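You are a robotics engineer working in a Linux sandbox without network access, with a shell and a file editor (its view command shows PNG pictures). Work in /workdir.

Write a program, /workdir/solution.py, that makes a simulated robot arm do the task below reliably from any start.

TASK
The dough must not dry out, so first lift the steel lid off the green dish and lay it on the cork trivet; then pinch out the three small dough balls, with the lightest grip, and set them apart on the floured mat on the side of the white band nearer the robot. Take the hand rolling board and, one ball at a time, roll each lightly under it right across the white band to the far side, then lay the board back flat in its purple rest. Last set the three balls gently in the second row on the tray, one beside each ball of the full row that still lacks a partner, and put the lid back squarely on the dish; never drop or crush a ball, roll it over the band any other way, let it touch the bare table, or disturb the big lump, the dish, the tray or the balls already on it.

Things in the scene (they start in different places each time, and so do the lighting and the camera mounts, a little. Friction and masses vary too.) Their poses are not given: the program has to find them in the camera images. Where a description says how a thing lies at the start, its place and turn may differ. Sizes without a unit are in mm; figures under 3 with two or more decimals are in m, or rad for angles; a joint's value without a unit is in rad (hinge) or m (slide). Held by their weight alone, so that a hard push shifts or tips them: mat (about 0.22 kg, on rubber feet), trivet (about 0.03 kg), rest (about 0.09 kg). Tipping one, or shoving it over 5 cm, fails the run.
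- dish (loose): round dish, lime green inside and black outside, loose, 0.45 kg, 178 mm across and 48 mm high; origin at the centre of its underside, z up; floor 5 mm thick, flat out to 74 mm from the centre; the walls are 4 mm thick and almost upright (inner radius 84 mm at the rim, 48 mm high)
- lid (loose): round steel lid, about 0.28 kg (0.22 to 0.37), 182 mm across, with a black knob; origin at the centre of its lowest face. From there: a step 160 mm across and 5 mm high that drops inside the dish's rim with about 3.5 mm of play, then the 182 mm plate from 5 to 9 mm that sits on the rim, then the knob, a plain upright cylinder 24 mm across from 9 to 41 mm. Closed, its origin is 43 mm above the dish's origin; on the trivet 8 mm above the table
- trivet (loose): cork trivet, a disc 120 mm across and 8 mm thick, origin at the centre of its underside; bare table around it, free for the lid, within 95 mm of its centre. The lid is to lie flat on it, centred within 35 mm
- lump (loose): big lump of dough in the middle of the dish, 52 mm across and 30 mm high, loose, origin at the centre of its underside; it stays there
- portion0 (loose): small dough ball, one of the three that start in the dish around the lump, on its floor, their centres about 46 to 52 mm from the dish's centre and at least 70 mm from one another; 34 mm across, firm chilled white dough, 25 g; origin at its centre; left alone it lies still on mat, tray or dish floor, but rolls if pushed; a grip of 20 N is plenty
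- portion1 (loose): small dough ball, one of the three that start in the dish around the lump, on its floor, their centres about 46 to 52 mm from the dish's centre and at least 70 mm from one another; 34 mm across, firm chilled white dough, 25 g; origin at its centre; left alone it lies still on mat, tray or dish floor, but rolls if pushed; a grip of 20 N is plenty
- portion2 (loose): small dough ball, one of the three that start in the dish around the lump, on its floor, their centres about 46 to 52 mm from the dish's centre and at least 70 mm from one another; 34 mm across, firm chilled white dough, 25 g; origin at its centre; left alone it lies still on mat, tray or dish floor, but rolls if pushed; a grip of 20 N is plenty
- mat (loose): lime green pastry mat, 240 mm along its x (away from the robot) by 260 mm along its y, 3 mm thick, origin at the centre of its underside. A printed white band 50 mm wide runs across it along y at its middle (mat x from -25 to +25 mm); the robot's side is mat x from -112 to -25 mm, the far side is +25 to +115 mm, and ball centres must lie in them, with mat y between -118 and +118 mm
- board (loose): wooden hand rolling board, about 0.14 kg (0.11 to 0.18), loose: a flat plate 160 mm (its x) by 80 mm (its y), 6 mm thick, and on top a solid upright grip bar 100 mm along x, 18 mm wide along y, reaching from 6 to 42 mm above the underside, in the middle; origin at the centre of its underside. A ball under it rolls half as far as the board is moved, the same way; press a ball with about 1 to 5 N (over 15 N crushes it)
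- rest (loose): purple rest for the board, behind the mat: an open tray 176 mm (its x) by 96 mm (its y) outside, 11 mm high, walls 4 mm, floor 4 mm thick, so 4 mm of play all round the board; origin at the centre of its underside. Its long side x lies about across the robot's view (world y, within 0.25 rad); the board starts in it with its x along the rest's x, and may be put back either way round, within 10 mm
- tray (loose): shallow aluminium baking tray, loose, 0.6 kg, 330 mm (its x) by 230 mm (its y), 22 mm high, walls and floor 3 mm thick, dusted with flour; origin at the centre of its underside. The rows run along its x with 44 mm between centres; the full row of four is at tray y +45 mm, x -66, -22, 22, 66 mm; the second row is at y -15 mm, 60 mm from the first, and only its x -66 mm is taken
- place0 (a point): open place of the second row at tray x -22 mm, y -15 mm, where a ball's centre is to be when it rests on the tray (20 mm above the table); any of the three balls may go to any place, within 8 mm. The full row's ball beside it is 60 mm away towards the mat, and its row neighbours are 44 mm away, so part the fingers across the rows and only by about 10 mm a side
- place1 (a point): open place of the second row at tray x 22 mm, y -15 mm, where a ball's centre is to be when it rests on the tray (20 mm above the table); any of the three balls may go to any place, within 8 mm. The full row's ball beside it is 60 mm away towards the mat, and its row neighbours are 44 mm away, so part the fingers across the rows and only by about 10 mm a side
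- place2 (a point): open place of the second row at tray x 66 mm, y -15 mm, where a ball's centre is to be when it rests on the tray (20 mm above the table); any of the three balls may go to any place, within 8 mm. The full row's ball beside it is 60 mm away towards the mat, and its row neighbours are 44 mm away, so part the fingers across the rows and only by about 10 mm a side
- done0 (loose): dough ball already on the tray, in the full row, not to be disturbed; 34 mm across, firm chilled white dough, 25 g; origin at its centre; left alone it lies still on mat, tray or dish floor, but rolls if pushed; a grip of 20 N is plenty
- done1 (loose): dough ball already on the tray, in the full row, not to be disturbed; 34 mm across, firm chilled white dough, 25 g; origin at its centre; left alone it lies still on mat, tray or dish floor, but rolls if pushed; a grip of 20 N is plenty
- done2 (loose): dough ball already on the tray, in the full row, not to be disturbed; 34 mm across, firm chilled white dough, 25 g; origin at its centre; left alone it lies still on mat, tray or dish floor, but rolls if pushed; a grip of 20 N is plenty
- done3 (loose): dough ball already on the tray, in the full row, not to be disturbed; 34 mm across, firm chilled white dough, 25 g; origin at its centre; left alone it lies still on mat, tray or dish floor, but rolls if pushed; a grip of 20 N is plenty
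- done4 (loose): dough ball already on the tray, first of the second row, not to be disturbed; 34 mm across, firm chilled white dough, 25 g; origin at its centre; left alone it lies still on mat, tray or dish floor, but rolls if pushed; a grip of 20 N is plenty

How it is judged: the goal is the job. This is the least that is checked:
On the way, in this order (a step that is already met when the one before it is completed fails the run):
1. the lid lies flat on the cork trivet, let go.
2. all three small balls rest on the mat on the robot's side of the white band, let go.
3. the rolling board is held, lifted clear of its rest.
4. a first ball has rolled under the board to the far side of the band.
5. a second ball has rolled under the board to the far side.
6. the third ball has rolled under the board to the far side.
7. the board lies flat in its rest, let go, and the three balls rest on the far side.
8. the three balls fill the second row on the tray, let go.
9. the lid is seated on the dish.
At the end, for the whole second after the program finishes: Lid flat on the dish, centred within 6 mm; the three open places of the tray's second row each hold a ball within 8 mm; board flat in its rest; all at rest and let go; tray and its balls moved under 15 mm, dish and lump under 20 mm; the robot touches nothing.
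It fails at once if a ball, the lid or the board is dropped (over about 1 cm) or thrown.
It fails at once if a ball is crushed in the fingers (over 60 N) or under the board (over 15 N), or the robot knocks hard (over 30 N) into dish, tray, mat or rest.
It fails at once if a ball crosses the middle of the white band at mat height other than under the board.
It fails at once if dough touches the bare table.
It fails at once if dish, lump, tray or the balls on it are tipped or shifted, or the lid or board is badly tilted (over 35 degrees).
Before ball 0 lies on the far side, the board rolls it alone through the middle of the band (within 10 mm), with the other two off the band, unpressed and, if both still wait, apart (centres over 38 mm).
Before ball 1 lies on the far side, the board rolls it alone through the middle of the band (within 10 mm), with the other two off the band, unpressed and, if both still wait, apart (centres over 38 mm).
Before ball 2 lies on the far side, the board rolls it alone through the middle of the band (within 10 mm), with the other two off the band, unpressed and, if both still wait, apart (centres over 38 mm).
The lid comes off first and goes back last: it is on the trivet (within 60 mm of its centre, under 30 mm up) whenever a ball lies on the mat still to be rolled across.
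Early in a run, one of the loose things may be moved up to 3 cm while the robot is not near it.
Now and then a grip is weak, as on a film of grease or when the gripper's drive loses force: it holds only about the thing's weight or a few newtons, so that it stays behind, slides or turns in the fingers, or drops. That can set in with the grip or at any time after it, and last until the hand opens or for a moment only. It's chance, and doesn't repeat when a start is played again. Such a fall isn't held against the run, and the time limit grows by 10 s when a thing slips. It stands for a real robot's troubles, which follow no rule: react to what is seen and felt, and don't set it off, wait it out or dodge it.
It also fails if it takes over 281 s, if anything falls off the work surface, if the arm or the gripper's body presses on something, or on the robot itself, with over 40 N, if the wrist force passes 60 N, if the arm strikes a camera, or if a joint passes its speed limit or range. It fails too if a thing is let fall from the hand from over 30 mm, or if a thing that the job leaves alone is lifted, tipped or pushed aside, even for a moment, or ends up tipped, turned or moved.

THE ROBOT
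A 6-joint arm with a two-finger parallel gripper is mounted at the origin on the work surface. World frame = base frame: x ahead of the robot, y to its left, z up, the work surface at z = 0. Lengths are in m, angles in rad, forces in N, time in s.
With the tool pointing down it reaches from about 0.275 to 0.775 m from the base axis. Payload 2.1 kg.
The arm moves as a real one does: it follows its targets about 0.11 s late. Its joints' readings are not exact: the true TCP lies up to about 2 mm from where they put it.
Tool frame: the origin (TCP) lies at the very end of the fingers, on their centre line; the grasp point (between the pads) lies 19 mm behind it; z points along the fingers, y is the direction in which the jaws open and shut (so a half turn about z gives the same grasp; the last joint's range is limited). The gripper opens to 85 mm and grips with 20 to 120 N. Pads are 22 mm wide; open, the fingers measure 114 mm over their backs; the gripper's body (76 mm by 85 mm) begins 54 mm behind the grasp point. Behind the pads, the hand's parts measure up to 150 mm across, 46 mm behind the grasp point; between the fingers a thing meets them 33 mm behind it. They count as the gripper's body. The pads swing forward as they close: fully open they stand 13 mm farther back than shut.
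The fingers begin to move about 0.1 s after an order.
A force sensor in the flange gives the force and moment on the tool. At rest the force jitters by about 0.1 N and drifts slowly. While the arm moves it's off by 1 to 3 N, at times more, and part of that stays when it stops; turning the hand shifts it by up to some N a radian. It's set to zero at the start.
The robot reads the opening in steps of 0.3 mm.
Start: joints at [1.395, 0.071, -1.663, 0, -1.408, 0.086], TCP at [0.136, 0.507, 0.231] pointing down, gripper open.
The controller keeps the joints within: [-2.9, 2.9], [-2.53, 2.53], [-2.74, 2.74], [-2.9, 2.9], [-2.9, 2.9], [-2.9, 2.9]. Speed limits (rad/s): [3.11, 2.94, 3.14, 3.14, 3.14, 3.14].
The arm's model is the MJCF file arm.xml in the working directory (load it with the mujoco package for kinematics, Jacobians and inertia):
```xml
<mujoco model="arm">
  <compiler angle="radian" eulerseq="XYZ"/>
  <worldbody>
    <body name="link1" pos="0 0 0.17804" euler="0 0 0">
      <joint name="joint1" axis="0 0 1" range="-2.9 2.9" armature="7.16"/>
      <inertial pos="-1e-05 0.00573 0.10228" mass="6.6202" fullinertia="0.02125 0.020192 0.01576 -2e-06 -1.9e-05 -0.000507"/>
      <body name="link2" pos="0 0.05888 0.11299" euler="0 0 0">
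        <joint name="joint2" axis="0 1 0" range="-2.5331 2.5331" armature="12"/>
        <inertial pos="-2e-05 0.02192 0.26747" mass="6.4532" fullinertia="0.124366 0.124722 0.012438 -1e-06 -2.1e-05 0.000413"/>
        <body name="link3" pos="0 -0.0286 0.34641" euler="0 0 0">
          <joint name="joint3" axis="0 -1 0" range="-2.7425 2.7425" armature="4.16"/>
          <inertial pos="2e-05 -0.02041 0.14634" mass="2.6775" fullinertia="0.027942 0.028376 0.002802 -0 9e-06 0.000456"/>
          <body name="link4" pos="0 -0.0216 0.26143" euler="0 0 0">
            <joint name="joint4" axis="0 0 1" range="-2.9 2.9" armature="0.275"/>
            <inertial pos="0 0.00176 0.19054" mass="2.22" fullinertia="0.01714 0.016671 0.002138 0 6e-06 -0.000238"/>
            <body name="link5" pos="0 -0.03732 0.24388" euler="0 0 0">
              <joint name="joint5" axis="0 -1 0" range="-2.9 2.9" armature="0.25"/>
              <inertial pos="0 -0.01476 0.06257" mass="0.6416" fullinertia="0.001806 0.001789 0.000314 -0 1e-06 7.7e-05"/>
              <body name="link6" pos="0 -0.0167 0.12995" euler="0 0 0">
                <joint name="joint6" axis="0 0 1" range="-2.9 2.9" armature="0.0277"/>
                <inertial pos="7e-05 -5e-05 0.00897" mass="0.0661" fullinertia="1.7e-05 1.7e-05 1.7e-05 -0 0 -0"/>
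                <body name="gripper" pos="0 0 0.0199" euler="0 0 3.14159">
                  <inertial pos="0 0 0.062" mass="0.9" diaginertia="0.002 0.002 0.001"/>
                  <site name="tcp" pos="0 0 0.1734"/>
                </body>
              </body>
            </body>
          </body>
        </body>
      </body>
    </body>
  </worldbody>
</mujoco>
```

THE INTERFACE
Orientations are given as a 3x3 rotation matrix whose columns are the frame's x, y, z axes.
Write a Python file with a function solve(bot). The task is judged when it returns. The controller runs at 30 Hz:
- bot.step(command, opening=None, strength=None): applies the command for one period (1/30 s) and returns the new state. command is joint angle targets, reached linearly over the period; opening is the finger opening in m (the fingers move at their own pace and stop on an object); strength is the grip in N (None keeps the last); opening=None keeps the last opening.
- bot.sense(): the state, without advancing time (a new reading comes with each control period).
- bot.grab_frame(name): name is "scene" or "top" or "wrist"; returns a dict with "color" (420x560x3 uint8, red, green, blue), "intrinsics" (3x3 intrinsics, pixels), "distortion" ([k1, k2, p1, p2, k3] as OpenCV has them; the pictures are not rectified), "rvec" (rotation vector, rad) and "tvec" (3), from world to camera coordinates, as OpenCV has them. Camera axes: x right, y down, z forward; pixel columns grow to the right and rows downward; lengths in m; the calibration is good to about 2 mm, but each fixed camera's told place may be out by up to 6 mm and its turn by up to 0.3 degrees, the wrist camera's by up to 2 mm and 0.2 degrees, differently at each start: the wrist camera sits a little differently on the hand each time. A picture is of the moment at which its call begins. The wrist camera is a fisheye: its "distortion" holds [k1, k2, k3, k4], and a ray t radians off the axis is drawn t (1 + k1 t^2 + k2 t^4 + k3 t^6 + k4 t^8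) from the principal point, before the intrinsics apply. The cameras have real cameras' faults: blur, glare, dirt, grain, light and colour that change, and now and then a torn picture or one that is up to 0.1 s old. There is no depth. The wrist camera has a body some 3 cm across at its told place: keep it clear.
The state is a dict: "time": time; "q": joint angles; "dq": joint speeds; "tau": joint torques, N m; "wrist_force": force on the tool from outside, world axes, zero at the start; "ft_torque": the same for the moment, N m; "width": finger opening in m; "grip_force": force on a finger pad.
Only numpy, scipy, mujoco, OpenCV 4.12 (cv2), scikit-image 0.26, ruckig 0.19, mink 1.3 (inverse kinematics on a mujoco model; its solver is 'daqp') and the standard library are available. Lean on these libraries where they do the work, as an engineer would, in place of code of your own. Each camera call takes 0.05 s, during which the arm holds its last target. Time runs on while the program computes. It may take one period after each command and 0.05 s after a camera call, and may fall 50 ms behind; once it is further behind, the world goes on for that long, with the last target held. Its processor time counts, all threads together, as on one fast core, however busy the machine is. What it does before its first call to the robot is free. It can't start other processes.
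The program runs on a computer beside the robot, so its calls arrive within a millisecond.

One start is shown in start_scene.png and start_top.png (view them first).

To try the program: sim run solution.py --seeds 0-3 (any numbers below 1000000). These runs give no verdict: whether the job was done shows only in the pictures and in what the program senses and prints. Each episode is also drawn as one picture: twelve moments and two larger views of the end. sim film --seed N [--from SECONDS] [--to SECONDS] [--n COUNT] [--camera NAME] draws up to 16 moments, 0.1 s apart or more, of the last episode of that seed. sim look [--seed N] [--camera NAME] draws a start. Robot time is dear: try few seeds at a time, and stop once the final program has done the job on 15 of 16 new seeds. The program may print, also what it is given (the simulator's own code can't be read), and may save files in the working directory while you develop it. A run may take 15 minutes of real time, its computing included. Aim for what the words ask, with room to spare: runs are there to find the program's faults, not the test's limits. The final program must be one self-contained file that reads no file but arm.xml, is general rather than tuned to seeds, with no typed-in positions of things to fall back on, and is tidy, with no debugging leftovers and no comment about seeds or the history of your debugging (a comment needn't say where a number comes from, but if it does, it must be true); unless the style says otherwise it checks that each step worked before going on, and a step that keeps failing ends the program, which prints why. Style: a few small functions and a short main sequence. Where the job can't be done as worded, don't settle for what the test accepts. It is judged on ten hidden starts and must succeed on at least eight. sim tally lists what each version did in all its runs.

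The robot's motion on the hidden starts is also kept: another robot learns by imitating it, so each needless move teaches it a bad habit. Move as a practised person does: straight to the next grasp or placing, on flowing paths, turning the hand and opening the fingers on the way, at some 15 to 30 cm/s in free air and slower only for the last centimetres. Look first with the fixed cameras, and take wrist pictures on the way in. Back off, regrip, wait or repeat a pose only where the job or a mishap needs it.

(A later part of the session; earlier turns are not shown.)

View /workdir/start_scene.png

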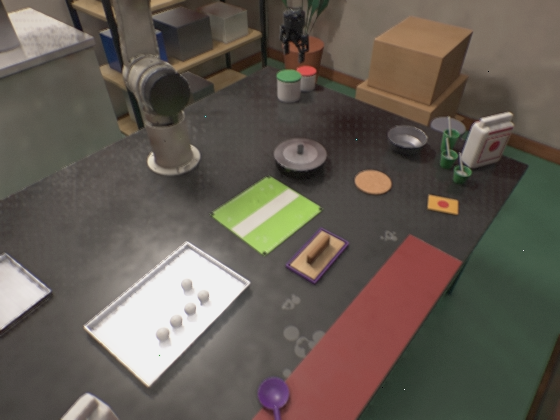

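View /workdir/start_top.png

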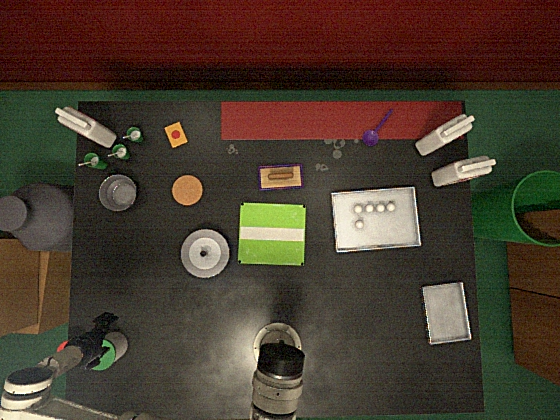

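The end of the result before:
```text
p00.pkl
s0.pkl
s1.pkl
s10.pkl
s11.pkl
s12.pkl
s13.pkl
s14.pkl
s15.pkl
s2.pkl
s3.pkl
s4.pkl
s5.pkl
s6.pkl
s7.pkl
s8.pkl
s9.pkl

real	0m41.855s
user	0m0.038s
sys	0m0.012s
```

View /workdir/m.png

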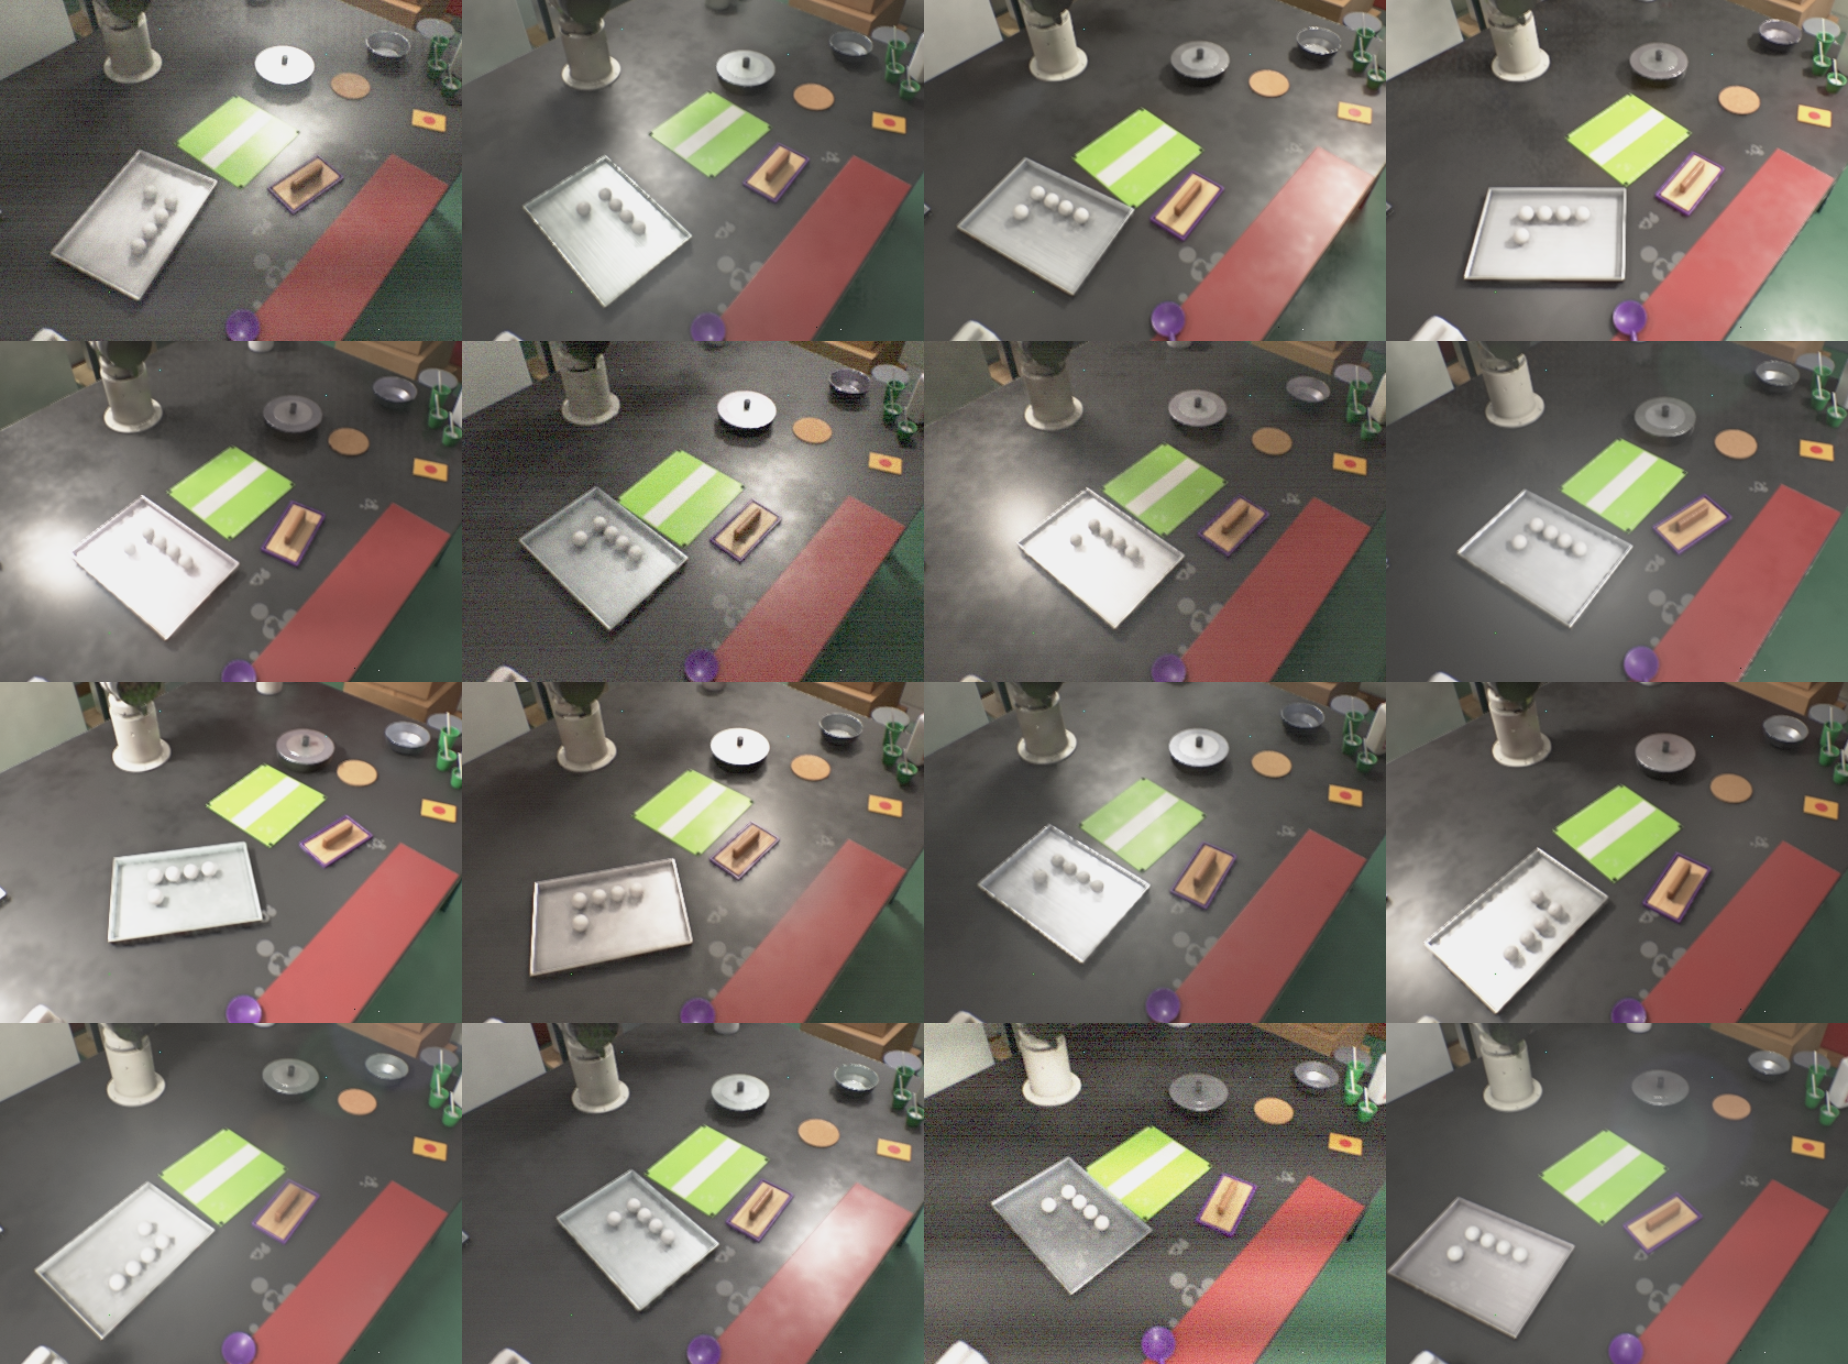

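```bash
cd /workdir; cat > dev/vis.py <<'E'
from collections import namedtuple
import cv2
import numpy as np
cv2.setNumThreads(1)

BALL_R = 0.017
Pose = namedtuple("Pose", "xy yaw z")
Edge = namedtuple("Edge", "points normals z tint signed ball", defaults=(True, None))
Fit = namedtuple("Fit", "pose quality")

GREY = np.float32([1, 1, 1]) / 3
LIME = np.float32([0, 1, -1])
BROWN = np.float32([1, 0, -1])


def turn(angle):
    return np.exp(1j * angle)


def ring(radius, z, tint, signed=True, count=48):
    normals = turn(np.arange(count) * 2 * np.pi / count)
    return Edge(radius * normals, normals, z, tint, signed)


def sphere(centre, z, tint, signed=True):
    return ring(BALL_R, z, tint, signed, 32)._replace(ball=centre)


def box(length, width, z, tint, signed=True):
    s = np.linspace(-0.45, 0.45, 16)
    half = np.r_[length / 2 + 1j * width * s, length * s + 0.5j * width]
    normals = np.repeat([1, 1j], len(s))
    return Edge(np.r_[half, -half], np.r_[normals, -normals], z, tint, signed)


def stripe(width, length, z, tint):
    edge = box(width, length, z, tint)
    long_side = edge.normals.imag == 0
    return edge._replace(points=edge.points[long_side], normals=edge.normals[long_side])


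LID = [ring(0.091, 0.008, GREY, False)]
DISH = [ring(0.084, 0.048, LIME)]
TRIVET = [ring(0.060, 0.008, BROWN)]
MAT = [box(0.240, 0.260, 0.003, LIME), stripe(0.050, 0.260, 0.003, -LIME)]
BOARD = [box(0.160, 0.080, 0.006, BROWN)]
REST = [box(0.176, 0.096, 0.011, -LIME)]
TRAY = [box(0.330, 0.230, 0.022, GREY)]
BALL = [sphere(0, 0, -LIME)]
ROWS = [sphere(c, 0.020, GREY, False) for c in (-.066 + .045j, -.022 + .045j, .022 + .045j, .066 + .045j, -.066 - .015j)]


class View:
    def __init__(self, frame, fisheye):
        self.image = cv2.GaussianBlur(np.log(frame["color"].astype(np.float32) + 30), (0, 0), 0.6)
        self.rot = cv2.Rodrigues(np.array(frame["rvec"], float))[0]
        self.shift = np.ravel(frame["tvec"])
        eye = -self.rot.T @ self.shift
        self.xy, self.z = complex(*eye[:2]), eye[2]
        self.lens = np.array(frame["intrinsics"], float), np.array(frame["distortion"], float)
        self.model = cv2.fisheye if fisheye else cv2

    def plan(self, corner, z, cell, size):
        plane = np.c_[self.rot[:, :2] * cell, self.rot @ [corner.real, corner.imag, z] + self.shift]
        maps = self.model.initUndistortRectifyMap(*self.lens, np.linalg.inv(plane), np.eye(3), size, cv2.CV_32FC1)
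        return cv2.remap(self.image, *maps, cv2.INTER_LINEAR, borderMode=cv2.BORDER_REPLICATE)

    def grain(self, xy, z):
        return np.hypot(abs(xy - self.xy), self.z - z) / self.lens[0][0, 0]

    def outline(self, edge, pose):
        if edge.ball is None:
            return pose.xy + edge.points * turn(pose.yaw), edge.normals * turn(pose.yaw)
        ray = pose.xy + edge.ball * turn(pose.yaw) - self.xy
        height = self.z - pose.z - edge.z
        drop = height ** 2 - BALL_R ** 2
        minor = BALL_R * height / np.sqrt(drop)
        major = minor * np.sqrt(1 + abs(ray) ** 2 / drop)
        n, axis = edge.normals, turn(np.angle(ray))
        points = self.xy + ray * height ** 2 / drop + axis * (major * n.real + 1j * minor * n.imag)
        return points, axis * turn(np.angle(minor * n.real + 1j * major * n.imag))


def two_channels(field):
    return np.float32(np.dstack([field.real, field.imag]))


def match(shape, views, guess, reach, yaws, cell):
    """scores[yaw,row,col], places"""
    n = int(round(reach / cell))
    steps = np.arange(-n, n + 1) * cell
    places = guess.xy + steps + 1j * steps[:, None]
    scores = np.zeros((len(yaws),) + places.shape, np.float32)
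    for view in views:
        for edge in shape:
            outlines = [view.outline(edge, guess._replace(yaw=yaw)) for yaw in yaws]
            m = int(max(abs(points - guess.xy).max() for points, _ in outlines) / cell) + 2
            plan = view.plan(guess.xy - (n + m) * cell * (1 + 1j), guess.z + edge.z, cell, (2 * (n + m) + 1,) * 2)
            tint = cv2.GaussianBlur(plan @ edge.tint, (0, 0), 1.0)
            slope = (cv2.Sobel(tint, -1, 1, 0) + 1j * cv2.Sobel(tint, -1, 0, 1)) / 8
            power = 1 if edge.signed else 2
            field = two_channels((slope / np.hypot(abs(slope), 0.03)) ** power)
            for score, (points, normals) in zip(scores, outlines):
                at = (points - guess.xy) / cell + (m + 0.5) * (1 + 1j)
                template = np.zeros((2 * m + 1,) * 2, complex)
                np.add.at(template, (at.imag.astype(int), at.real.astype(int)), (-normals) ** power)
                score += cv2.matchTemplate(field, two_channels(template), cv2.TM_CCORR)
    return scores / (len(views) * sum(len(edge.points) for edge in shape)), places
E
cat > dev/t1.py <<'E'
import sys,pickle,time; sys.path.insert(0,'dev')
from vis import *
ims=[]
for s in range(16):
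    log,_=pickle.load(open(f'data/s{s}.pkl','rb'))
    V=[View(f,n=='wrist') for n,_,f in log[:2]]
    out=[];t0=time.time()
    im=np.uint8(np.clip(np.exp(V[1].plan(.1-.7j,.02,.0025,(300,520)))-30,0,255))[:,:,::-1].copy()
    for name,sh,z,yaws,cell in [('lid',LID,.043,[0],.005),('triv',TRIVET,0,[0],.005),('mat',MAT,0,np.arange(-3,4)*.08,.008),('board',BOARD,.004,np.pi/2+np.arange(-2,3)*.12,.006),('tray',TRAY,0,np.arange(32)*np.pi/32,.01)]:
        sc,pl=match(sh,V,Pose(.5+0j,0,z),.6,yaws,cell)
        sc[:,(abs(pl)<.275)|(abs(pl)>.8)]=-1
        k,i,j=np.unravel_index(sc.argmax(),sc.shape); p=pl[i,j]
        sec=sc[:,abs(pl-p)>.05].max()
        out.append(f'{name} {p.real:.3f},{p.imag:.3f},{yaws[k]:.2f} [{sc.max():.2f}/{sec:.2f}]')
        for e in sh:
            for q in (V[1].outline(e,Pose(p,yaws[k],z))[0]-(.1-.7j))/.0025: cv2.circle(im,(int(q.real),int(q.imag)),1,(255,0,0),-1)
    print(s,*out,round(time.time()-t0,2)); ims.append(im)
cv2.imwrite('m.png',np.vstack([np.hstack(ims[i:i+6]) for i in (0,6)]))
E
OMP_NUM_THREADS=1 python dev/t1.py
```

View /workdir/m.png

```text
0 lid 0.400,0.290,0.00 [0.84/0.37] triv 0.590,0.385,0.00 [0.89/0.59] mat 0.468,-0.016,0.00 [0.76/0.52] board 0.704,-0.012,1.33 [0.87/0.70] tray 0.470,-0.360,1.87 [0.96/0.76] 0.37
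1 lid 0.400,0.300,0.00 [0.95/0.28] triv 0.615,0.360,0.00 [0.94/0.56] mat 0.468,0.048,-0.08 [0.88/0.59] board 0.692,0.042,1.57 [0.85/0.67] tray 0.480,-0.360,3.04 [0.94/0.62] 0.51
2 lid 0.380,0.270,0.00 [0.94/0.34] triv 0.585,0.355,0.00 [0.93/0.61] mat 0.476,-0.104,-0.08 [0.88/0.56] board 0.680,-0.150,1.69 [0.92/0.71] tray 0.460,-0.400,0.20 [0.94/0.76] 0.51
3 lid 0.370,0.260,0.00 [0.96/0.31] triv 0.640,0.310,0.00 [0.94/0.64] mat 0.484,-0.024,-0.08 [0.87/0.59] board 0.716,-0.036,1.69 [0.86/0.69] tray 0.560,-0.360,0.69 [0.97/0.67] 0.51
4 lid 0.415,0.305,0.00 [0.91/0.27] triv 0.595,0.350,0.00 [0.94/0.65] mat 0.460,-0.032,0.00 [0.85/0.58] board 0.680,-0.036,1.81 [0.92/0.70] tray 0.480,-0.320,0.00 [0.91/0.80] 0.52
5 lid 0.415,0.285,0.00 [0.97/0.31] triv 0.605,0.380,0.00 [0.95/0.61] mat 0.476,-0.080,0.08 [0.90/0.56] board 0.680,-0.060,1.57 [0.92/0.71] tray 0.460,-0.350,0.00 [0.88/0.73] 0.36
6 lid 0.375,0.275,0.00 [0.96/0.31] triv 0.615,0.340,0.00 [0.93/0.57] mat 0.484,-0.008,0.00 [0.90/0.55] board 0.710,0.000,1.57 [0.94/0.71] tray 0.510,-0.290,0.00 [0.84/0.80] 0.36
7 lid 0.435,0.215,0.00 [0.93/0.33] triv 0.640,0.285,0.00 [0.93/0.63] mat 0.476,-0.024,0.00 [0.88/0.58] board 0.704,-0.042,1.33 [0.94/0.69] tray 0.480,-0.320,0.10 [0.95/0.60] 0.36
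8 lid 0.410,0.335,0.00 [0.93/0.30] triv 0.585,0.380,0.00 [0.90/0.60] mat 0.460,0.096,0.00 [0.88/0.60] board 0.698,0.102,1.33 [0.92/0.68] tray 0.520,-0.280,0.88 [0.97/0.63] 0.36
9 lid 0.385,0.315,0.00 [0.78/0.44] triv 0.360,-0.040,0.00 [0.59/0.55] mat 0.436,0.040,0.08 [0.75/0.49] board 0.638,0.012,1.57 [0.78/0.66] tray 0.520,-0.340,0.98 [0.96/0.73] 0.34
10 lid 0.415,0.265,0.00 [0.97/0.39] triv 0.605,0.385,0.00 [0.92/0.55] mat 0.460,-0.040,0.00 [0.87/0.53] board 0.698,-0.078,1.69 [0.92/0.64] tray 0.460,-0.330,0.10 [0.97/0.73] 0.52
11 lid 0.380,0.250,0.00 [0.82/0.22] triv 0.600,0.290,0.00 [0.84/0.34] mat 0.460,-0.048,0.00 [0.46/0.28] board 0.704,-0.090,1.81 [0.50/0.41] tray 0.500,-0.400,1.67 [0.78/0.48] 0.46
12 lid 0.370,0.340,0.00 [0.89/0.33] triv 0.575,0.430,0.00 [0.92/0.59] mat 0.468,-0.072,0.00 [0.88/0.57] board 0.680,-0.054,1.69 [0.90/0.69] tray 0.480,-0.400,1.57 [0.88/0.68] 0.5
13 lid 0.375,0.275,0.00 [0.96/0.31] triv 0.640,0.320,0.00 [0.94/0.65] mat 0.484,-0.008,0.08 [0.90/0.55] board 0.686,-0.030,1.69 [0.93/0.70] tray 0.510,-0.290,3.04 [0.96/0.72] 0.51
14 lid 0.400,0.265,0.00 [0.95/0.26] triv 0.600,0.395,0.00 [0.93/0.62] mat 0.476,-0.040,-0.08 [0.89/0.55] board 0.710,-0.006,1.81 [0.94/0.70] tray 0.450,-0.310,3.04 [0.78/0.67] 0.52
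15 lid 0.375,0.295,0.00 [0.90/0.29] triv 0.575,0.415,0.00 [0.94/0.58] mat 0.460,-0.064,0.00 [0.88/0.56] board 0.686,-0.090,1.33 [0.92/0.68] tray 0.450,-0.440,0.29 [0.95/0.67] 0.49
```

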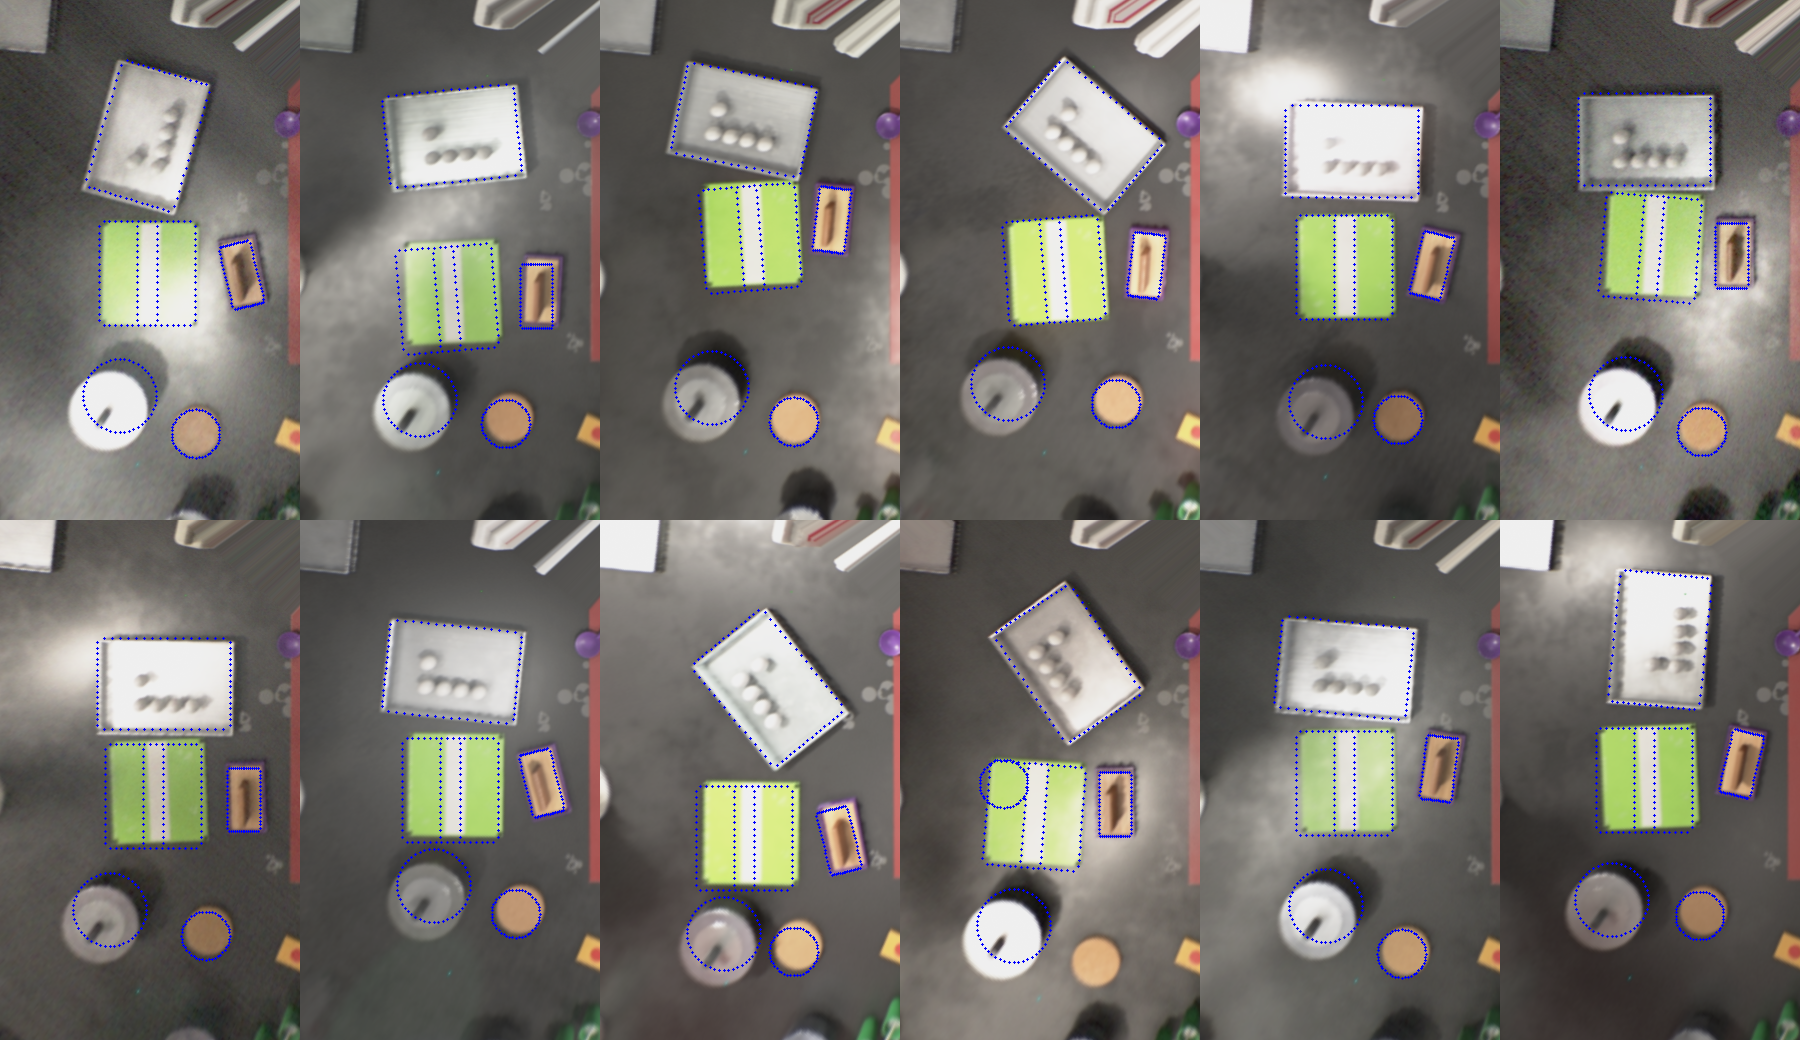

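```bash
cd /workdir; python - <<'E'
s=open('dev/vis.py').read()
s=s.replace('''        self.rot = cv2.Rodrigues(np.array(frame["rvec"], float))[0]''','''        self.rvec = np.array(frame["rvec"], float)
        self.rot = cv2.Rodrigues(self.rvec)[0]''')
s=s.replace('''    def grain(self''','''    def colours(self, xy, z):
        points = np.stack([xy.real, xy.imag, np.full(xy.shape, z)], -1).reshape(-1, 1, 3)
        pixels = self.model.projectPoints(points, self.rvec, self.shift, *self.lens)[0]
        return cv2.remap(self.image, np.float32(pixels).reshape(*xy.shape, 2), None, cv2.INTER_LINEAR,
                         borderMode=cv2.BORDER_REPLICATE)

    def grain(self''')
s+='''

def edge_offsets(view, edge, pose, span):
    points, normals = view.outline(edge, pose)
    z = pose.z + edge.z
    pitch = view.grain(pose.xy, z) / 2
    n = int(span / pitch) + 3
    along = np.arange(-n, n + 1) * pitch
    beside = np.array([-2j, 0, 2j])[:, None, None] * pitch
    samples = points[:, None] + normals[:, None] * (along + beside)
    tint = (view.colours(samples.reshape(-1, len(along)), z) @ edge.tint).reshape(samples.shape).mean(0)
    fall = tint[:, :-2] - tint[:, 2:]
    fall = fall if edge.signed else abs(fall)
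    inner = fall[:, 1:-1]
    peaks = np.where((inner >= fall[:, :-2]) & (inner >= fall[:, 2:]), inner, 0)
    best = (peaks * np.exp(-0.5 * (along[2:-2] / span) ** 2)).argmax(1)
    rows = np.arange(len(points))
    a, b, c = (fall[rows, best + k] for k in range(3))
    offsets = along[best + 2] + pitch * np.clip(0.5 * (c - a) / np.maximum(2 * b - a - c, 1e-6), -1, 1)
    strength = np.clip(peaks[rows, best] / 0.05, 0, 1) ** 2
    slopes = (np.array([np.ones_like(points), np.full_like(points, 1j), 1j * (points - pose.xy),
                        (points - view.xy) / (view.z - z)]) * normals.conj()).real.T
    return slopes, offsets, strength


def refine(shape, view, pose, span=0.006, free_z=False):
    grain = view.grain(pose.xy, pose.z)
    turns = len(shape) > 1 or np.ptp(abs(shape[0].points)) > 1e-6
    stiffness = np.diag([1e-2, 1e-2, 1e-6 if turns else 1e6, 1e-2 if free_z else 1e6])
    for reach in (max(span, 2 * grain), max(span / 2, 2 * grain), 2 * grain):
        slopes, offsets, strength = map(np.concatenate, zip(*(edge_offsets(view, e, pose, reach) for e in shape)))
        step = np.zeros(4)
        for scale in np.geomspace(reach, 0.5 * grain, 6):
            weight = strength / (1 + ((offsets - slopes @ step) / scale) ** 2) ** 2
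            step = np.linalg.solve(slopes.T * weight @ slopes + stiffness, slopes.T @ (weight * offsets))
        pose = Pose(pose.xy + complex(*step[:2]), pose.yaw + step[2], pose.z + step[3])
    return Fit(pose, np.mean(strength * (abs(offsets - slopes @ step) < grain)))


def locate(shape, view, guess, reach, swing=0.0, free_z=False):
    size = abs(shape[0].points).max()
    cell = max(size / 30, 0.0015)
    count = int(np.ceil(swing * size / cell / 3))
    yaws = guess.yaw + np.linspace(-swing, swing, 2 * count + 1)
    scores, places = match(shape, [view], guess, reach, yaws, cell)
    k, i, j = np.unravel_index(scores.argmax(), scores.shape)
    return refine(shape, view, Pose(places[i, j], yaws[k], guess.z), 2 * cell, free_z)
'''
open('dev/vis.py','w').write(s)
E
cat > dev/t2.py <<'E'
import sys,pickle,time; sys.path.insert(0,'dev')
from vis import *
log,_=pickle.load(open('data/p00.pkl','rb'))
for name,sh,g,sw in [('lid',LID,Pose(.385+.315j,0,.043),0),('triv',TRIVET,Pose(.575+.40j,0,0),0),('mat',MAT,Pose(.436+.04j,.08,0),.1),('board',BOARD,Pose(.638+.012j,1.57,.004),.1),('rest',REST,Pose(.638+.012j,1.57,0),.1),('tray',TRAY,Pose(.52-.34j,.98,0),.1),('rows',ROWS,Pose(.52-.34j,.98,0),.1)]:
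  for i,(n,s,f) in enumerate(log):
    if i in(2,3,4,5,10,11,15,16,20,21): continue
    t=time.time(); v=View(f,n=='wrist'); t1=time.time()
    a=locate(sh,v,g,.035,sw); t2=time.time(); b=locate(sh,v,g,.035,sw,True)
    F=lambda a:f'{a.pose.xy.real*1e3:7.1f} {a.pose.xy.imag*1e3:7.1f} {a.pose.yaw:6.3f} {a.pose.z*1e3:6.1f} q{a.quality:.2f}'
    print(name,i,n,F(a),'|',F(b),f'd={abs(v.xy-g.xy):.2f} v={np.abs(s["dq"]).max():.2f} {1e3*(t1-t):.0f}+{1e3*(t2-t1):.0f}ms')
E
OMP_NUM_THREADS=1 python dev/t2.py; python dev/show.py data/s9.pkl 0,2,4
```

View /workdir/m.png

```text
lid 0 top   394.5   305.3 -0.000   43.0 q0.62 |   393.9   298.7  0.000   78.7 q0.95 d=0.33 v=0.00 9+11ms
lid 1 scene   374.5   318.3 -0.000   43.0 q0.58 |   411.1   266.7 -0.000   84.1 q0.92 d=1.15 v=0.00 5+6ms
lid 6 wrist   382.2   304.8 -0.000   43.0 q0.89 |   384.7   302.5  0.000   39.4 q0.91 d=0.34 v=0.00 3+6ms
lid 7 wrist   384.9   305.1  0.000   43.0 q1.00 |   385.2   303.9  0.000   41.0 q1.00 d=0.16 v=0.81 4+6ms
lid 8 wrist   386.3   306.0  0.000   43.0 q1.00 |   386.1   305.9 -0.000   42.0 q1.00 d=0.05 v=0.00 3+5ms
lid 9 wrist   386.3   306.0  0.000   43.0 q1.00 |   386.0   305.8 -0.000   42.0 q1.00 d=0.05 v=0.00 4+7ms
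lid 12 wrist   386.9   308.6 -0.000   43.0 q0.73 |   388.9   306.0  0.000   46.1 q1.00 d=0.19 v=0.85 4+6ms
lid 13 wrist   389.1   308.6 -0.000   43.0 q0.88 |   390.3   305.6  0.000   45.8 q1.00 d=0.36 v=0.00 5+7ms
lid 14 wrist   388.9   308.9 -0.000   43.0 q0.92 |   390.2   305.8 -0.000   45.5 q1.00 d=0.36 v=0.00 3+6ms
lid 17 wrist   390.8   308.2  0.000   43.0 q0.67 |   393.9   299.5 -0.000   49.0 q0.94 d=0.53 v=0.78 4+6ms
lid 18 wrist   393.0   307.0  0.000   43.0 q0.60 |   398.9   277.2 -0.000   53.7 q0.81 d=0.71 v=0.00 4+6ms
lid 19 wrist   393.1   309.9  0.000   43.0 q0.80 |   397.6   283.0 -0.000   51.6 q0.84 d=0.71 v=0.00 3+6ms
triv 0 top   590.0   405.4 -0.000    0.0 q0.52 |   580.6   379.4 -0.000   86.8 q0.68 d=0.44 v=0.00 3+7ms
triv 1 scene   586.1   410.4  0.000    0.0 q0.58 |   616.2   342.3 -0.000   62.6 q1.00 d=1.13 v=0.00 3+7ms
triv 6 wrist   583.6   407.3  0.000    0.0 q0.73 |   569.4   413.5 -0.000   10.8 q1.00 d=0.44 v=0.00 3+6ms
triv 7 wrist   576.6   422.7  0.000    0.0 q0.71 |   567.4   424.2 -0.000    8.7 q1.00 d=0.28 v=0.81 3+7ms
triv 8 wrist   576.3   427.4  0.000    0.0 q1.00 |   575.2   426.6  0.000    2.2 q1.00 d=0.17 v=0.00 3+7ms
triv 9 wrist   576.2   427.4  0.000    0.0 q1.00 |   575.2   426.5  0.000    2.4 q1.00 d=0.17 v=0.00 3+7ms
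triv 12 wrist   580.2   427.6  0.000    0.0 q0.71 |   578.0   418.0 -0.000    8.1 q1.00 d=0.26 v=0.85 3+7ms
triv 13 wrist   580.5   430.7 -0.000    0.0 q0.94 |   579.6   421.6  0.000    5.9 q1.00 d=0.42 v=0.00 3+7ms
triv 14 wrist   580.4   430.7 -0.000    0.0 q0.94 |   579.6   421.9  0.000    5.6 q1.00 d=0.42 v=0.00 3+6ms
triv 17 wrist   582.3   425.1 -0.000    0.0 q0.63 |   581.5   399.4  0.000   14.3 q0.94 d=0.58 v=0.78 3+6ms
triv 18 wrist   583.3   420.9  0.000    0.0 q0.66 |   582.9   372.8  0.000   18.6 q0.80 d=0.77 v=0.00 3+6ms
triv 19 wrist   583.6   421.8  0.000    0.0 q0.66 |   583.5   388.1 -0.000   13.5 q0.86 d=0.77 v=0.00 3+8ms
mat 0 top   431.0    33.0  0.046    0.0 q0.64 |   431.5    33.3  0.045    6.5 q0.65 d=0.06 v=0.00 3+15ms
mat 1 scene   427.4    37.9  0.056    0.0 q0.49 |   448.0    17.9  0.052   32.5 q0.97 d=0.90 v=0.00 4+16ms
mat 6 wrist   423.9    41.6  0.044    0.0 q0.54 |   421.1    45.5  0.043    3.4 q0.51 d=0.60 v=0.00 3+14ms
mat 7 wrist   426.8    40.8  0.049    0.0 q0.78 |   424.2    46.2  0.041    5.4 q0.83 d=0.43 v=0.81 4+13ms
mat 8 wrist   428.0    37.9  0.039    0.0 q0.91 |   428.1    39.3  0.039    2.0 q0.93 d=0.27 v=0.00 5+14ms
mat 9 wrist   428.0    38.0  0.040    0.0 q0.89 |   428.1    39.3  0.039    1.8 q0.92 d=0.27 v=0.00 4+16ms
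mat 12 wrist   429.9    36.9  0.038    0.0 q0.89 |   430.3    38.1  0.038    3.0 q0.97 d=0.12 v=0.85 4+13ms
mat 13 wrist   431.7    36.5  0.039    0.0 q0.77 |   432.3    37.3  0.039    2.5 q0.88 d=0.11 v=0.00 4+15ms
mat 14 wrist   431.7    36.5  0.039    0.0 q0.80 |   432.4    37.2  0.039    2.5 q0.88 d=0.11 v=0.00 3+15ms
mat 17 wrist   433.6    36.3  0.032    0.0 q0.65 |   434.9    35.2  0.039    4.4 q0.75 d=0.25 v=0.78 4+14ms
mat 18 wrist   435.9    35.8  0.041    0.0 q0.53 |   436.9    32.3  0.039    3.7 q0.61 d=0.43 v=0.00 3+14ms
mat 19 wrist   435.8    36.3  0.039    0.0 q0.55 |   436.9    32.4  0.039    3.6 q0.61 d=0.43 v=0.00 4+14ms
board 0 top   639.0    14.1  1.534    4.0 q0.66 |   646.0    17.1  1.523  -32.1 q0.80 d=0.23 v=0.00 3+9ms
board 1 scene   633.0    11.3  1.532    4.0 q0.75 |   643.6    -4.0  1.536   27.7 q0.98 d=0.75 v=0.00 4+9ms
board 6 wrist   622.8    12.1  1.528    4.0 q0.80 |   625.7     8.8  1.526    1.6 q0.80 d=0.74 v=0.00 3+8ms
board 7 wrist   627.3    10.8  1.529    4.0 q0.81 |   628.5     9.2  1.528    2.7 q0.80 d=0.55 v=0.81 3+10ms
board 8 wrist   631.4     8.7  1.534    4.0 q0.94 |   630.8     9.7  1.533    5.1 q0.94 d=0.36 v=0.00 3+8ms
board 9 wrist   631.5     8.7  1.536    4.0 q0.93 |   630.8     9.7  1.532    5.2 q0.93 d=0.36 v=0.00 3+10ms
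board 12 wrist   634.5     4.4  1.520    4.0 q1.00 |   633.8     5.0  1.523    5.5 q1.00 d=0.21 v=0.85 3+11ms
board 13 wrist   636.8     7.1  1.532    4.0 q1.00 |   636.6     7.1  1.532    4.6 q1.00 d=0.11 v=0.00 4+9ms
board 14 wrist   636.8     7.1  1.533    4.0 q1.00 |   636.6     7.1  1.532    4.7 q1.00 d=0.11 v=0.00 3+10ms
board 17 wrist   639.8     2.4  1.526    4.0 q0.75 |   637.8     0.2  1.529   10.6 q0.98 d=0.21 v=0.78 4+9ms
board 18 wrist   641.2     6.1  1.532    4.0 q0.87 |   640.5     2.3  1.533    7.3 q0.93 d=0.39 v=0.00 3+8ms
board 19 wrist   641.2     6.1  1.533    4.0 q0.87 |   640.4     2.4  1.534    7.4 q0.93 d=0.39 v=0.00 3+9ms
rest 0 top   638.1    14.2  1.544    0.0 q0.52 |   630.6     8.9  1.546   61.5 q0.97 d=0.23 v=0.00 3+9ms
rest 1 scene   604.0     5.8  1.615   -0.0 q0.42 |   606.5     3.0  1.615    4.6 q0.42 d=0.75 v=0.00 4+11ms
rest 6 wrist   613.4    22.4  1.536   -0.0 q0.53 |   612.7    23.3  1.538    0.7 q0.55 d=0.74 v=0.00 3+10ms
rest 7 wrist   592.0    17.5  1.617   -0.0 q0.43 |   577.7    37.7  1.608   19.6 q0.55 d=0.55 v=0.81 4+10ms
rest 8 wrist   632.3    12.7  1.542    0.0 q0.49 |   623.1    20.2  1.548   10.1 q0.92 d=0.36 v=0.00 3+10ms
rest 9 wrist   632.3    12.6  1.542    0.0 q0.49 |   623.3    20.1  1.546   10.0 q0.94 d=0.36 v=0.00 3+11ms
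rest 12 wrist   634.9     3.6  1.537    0.0 q0.73 |   632.8     4.7  1.533    2.6 q0.78 d=0.21 v=0.85 3+11ms
rest 13 wrist   635.7     5.7  1.551    0.0 q0.92 |   634.7     5.6  1.547    2.7 q1.00 d=0.11 v=0.00 4+11ms
rest 14 wrist   635.6     5.7  1.551    0.0 q0.94 |   634.7     5.6  1.548    2.7 q1.00 d=0.11 v=0.00 3+11ms
rest 17 wrist   639.6     1.3  1.529    0.0 q0.62 |   636.3    -1.7  1.542    8.8 q0.95 d=0.21 v=0.78 4+9ms
rest 18 wrist   640.3     3.8  1.550    0.0 q0.72 |   639.0    -2.5  1.545    6.1 q0.74 d=0.39 v=0.00 3+9ms
rest 19 wrist   640.3     4.0  1.548    0.0 q0.72 |   638.9    -3.0  1.545    6.9 q0.78 d=0.39 v=0.00 3+10ms
tray 0 top   522.2  -347.6  0.932    0.0 q0.50 |   524.7  -338.7  0.930   30.3 q1.00 d=0.34 v=0.00 3+12ms
tray 1 scene   509.9  -344.0  0.938   -0.0 q0.54 |   530.9  -352.0  0.932   21.2 q0.77 d=0.59 v=0.00 4+14ms
tray 6 wrist   513.3  -346.3  0.930   -0.0 q0.43 |   547.4  -401.6  0.929  -22.2 q0.43 d=0.98 v=0.00 3+12ms
tray 7 wrist   510.6  -341.2  0.934    0.0 q0.71 |   509.1  -333.8  0.929    3.4 q0.76 d=0.82 v=0.81 4+12ms
tray 8 wrist   512.9  -345.8  0.915    0.0 q0.85 |   512.0  -340.6  0.913    2.9 q0.94 d=0.65 v=0.00 3+11ms
tray 9 wrist   513.0  -345.7  0.916    0.0 q0.90 |   512.1  -340.9  0.913    2.8 q0.92 d=0.65 v=0.00 4+10ms
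tray 12 wrist   514.4  -347.3  0.920    0.0 q0.83 |   514.8  -344.6  0.921    2.0 q0.89 d=0.49 v=0.85 3+12ms
tray 13 wrist   517.4  -346.8  0.921    0.0 q0.50 |   517.8  -344.7  0.919    4.4 q0.98 d=0.33 v=0.00 3+12ms
tray 14 wrist   517.4  -346.8  0.921    0.0 q0.52 |   517.8  -344.7  0.920    4.3 q0.98 d=0.33 v=0.00 3+13ms
tray 17 wrist   523.6  -352.3  0.911    0.0 q0.50 |   521.8  -351.0  0.911    2.9 q0.75 d=0.16 v=0.78 5+13ms
tray 18 wrist   525.2  -348.9  0.921    0.0 q0.50 |   522.7  -350.1  0.921    4.3 q0.91 d=0.06 v=0.00 4+13ms
tray 19 wrist   525.2  -348.9  0.921    0.0 q0.50 |   522.7  -350.0  0.921    4.3 q0.91 d=0.06 v=0.00 5+14ms
rows 0 top   491.6  -298.7  0.932    0.0 q0.23 |   490.6  -293.8  0.935   25.9 q0.24 d=0.34 v=0.00 4+72ms
rows 1 scene   516.5  -343.8  0.931   -0.0 q0.68 |   511.6  -341.5  0.934   -7.2 q0.68 d=0.59 v=0.00 4+52ms
rows 6 wrist   559.4  -383.0  1.016    0.0 q0.38 |   525.3  -281.6  1.104   32.6 q0.39 d=0.98 v=0.00 2+80ms
rows 7 wrist   514.0  -341.2  0.940    0.0 q0.85 |   514.8  -345.3  0.939   -1.5 q0.87 d=0.82 v=0.81 3+76ms
rows 8 wrist   513.7  -343.6  0.914   -0.0 q0.84 |   514.6  -361.0  0.910   -7.4 q0.86 d=0.65 v=0.00 2+73ms
rows 9 wrist   513.6  -343.1  0.913   -0.0 q0.82 |   514.7  -362.5  0.910   -8.0 q0.88 d=0.65 v=0.00 3+74ms
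rows 12 wrist   515.8  -345.5  0.914   -0.0 q0.87 |   515.6  -359.6  0.911   -7.8 q0.92 d=0.49 v=0.85 2+70ms
rows 13 wrist   517.9  -348.0  0.914   -0.0 q0.78 |   516.2  -356.8  0.915   -7.7 q0.88 d=0.33 v=0.00 3+65ms
rows 14 wrist   517.9  -348.1  0.913   -0.0 q0.79 |   516.3  -356.9  0.914   -7.6 q0.89 d=0.33 v=0.00 3+66ms
rows 17 wrist   520.4  -347.5  0.921   -0.0 q0.53 |   519.2  -351.6  0.912   -4.3 q0.50 d=0.16 v=0.78 2+64ms
rows 18 wrist   521.8  -349.6  0.920   -0.0 q0.69 |   521.2  -349.7  0.917   -1.7 q0.69 d=0.06 v=0.00 3+62ms
rows 19 wrist   521.8  -349.8  0.918   -0.0 q0.73 |   521.2  -349.8  0.915   -1.8 q0.72 d=0.06 v=0.00 2+67ms
```

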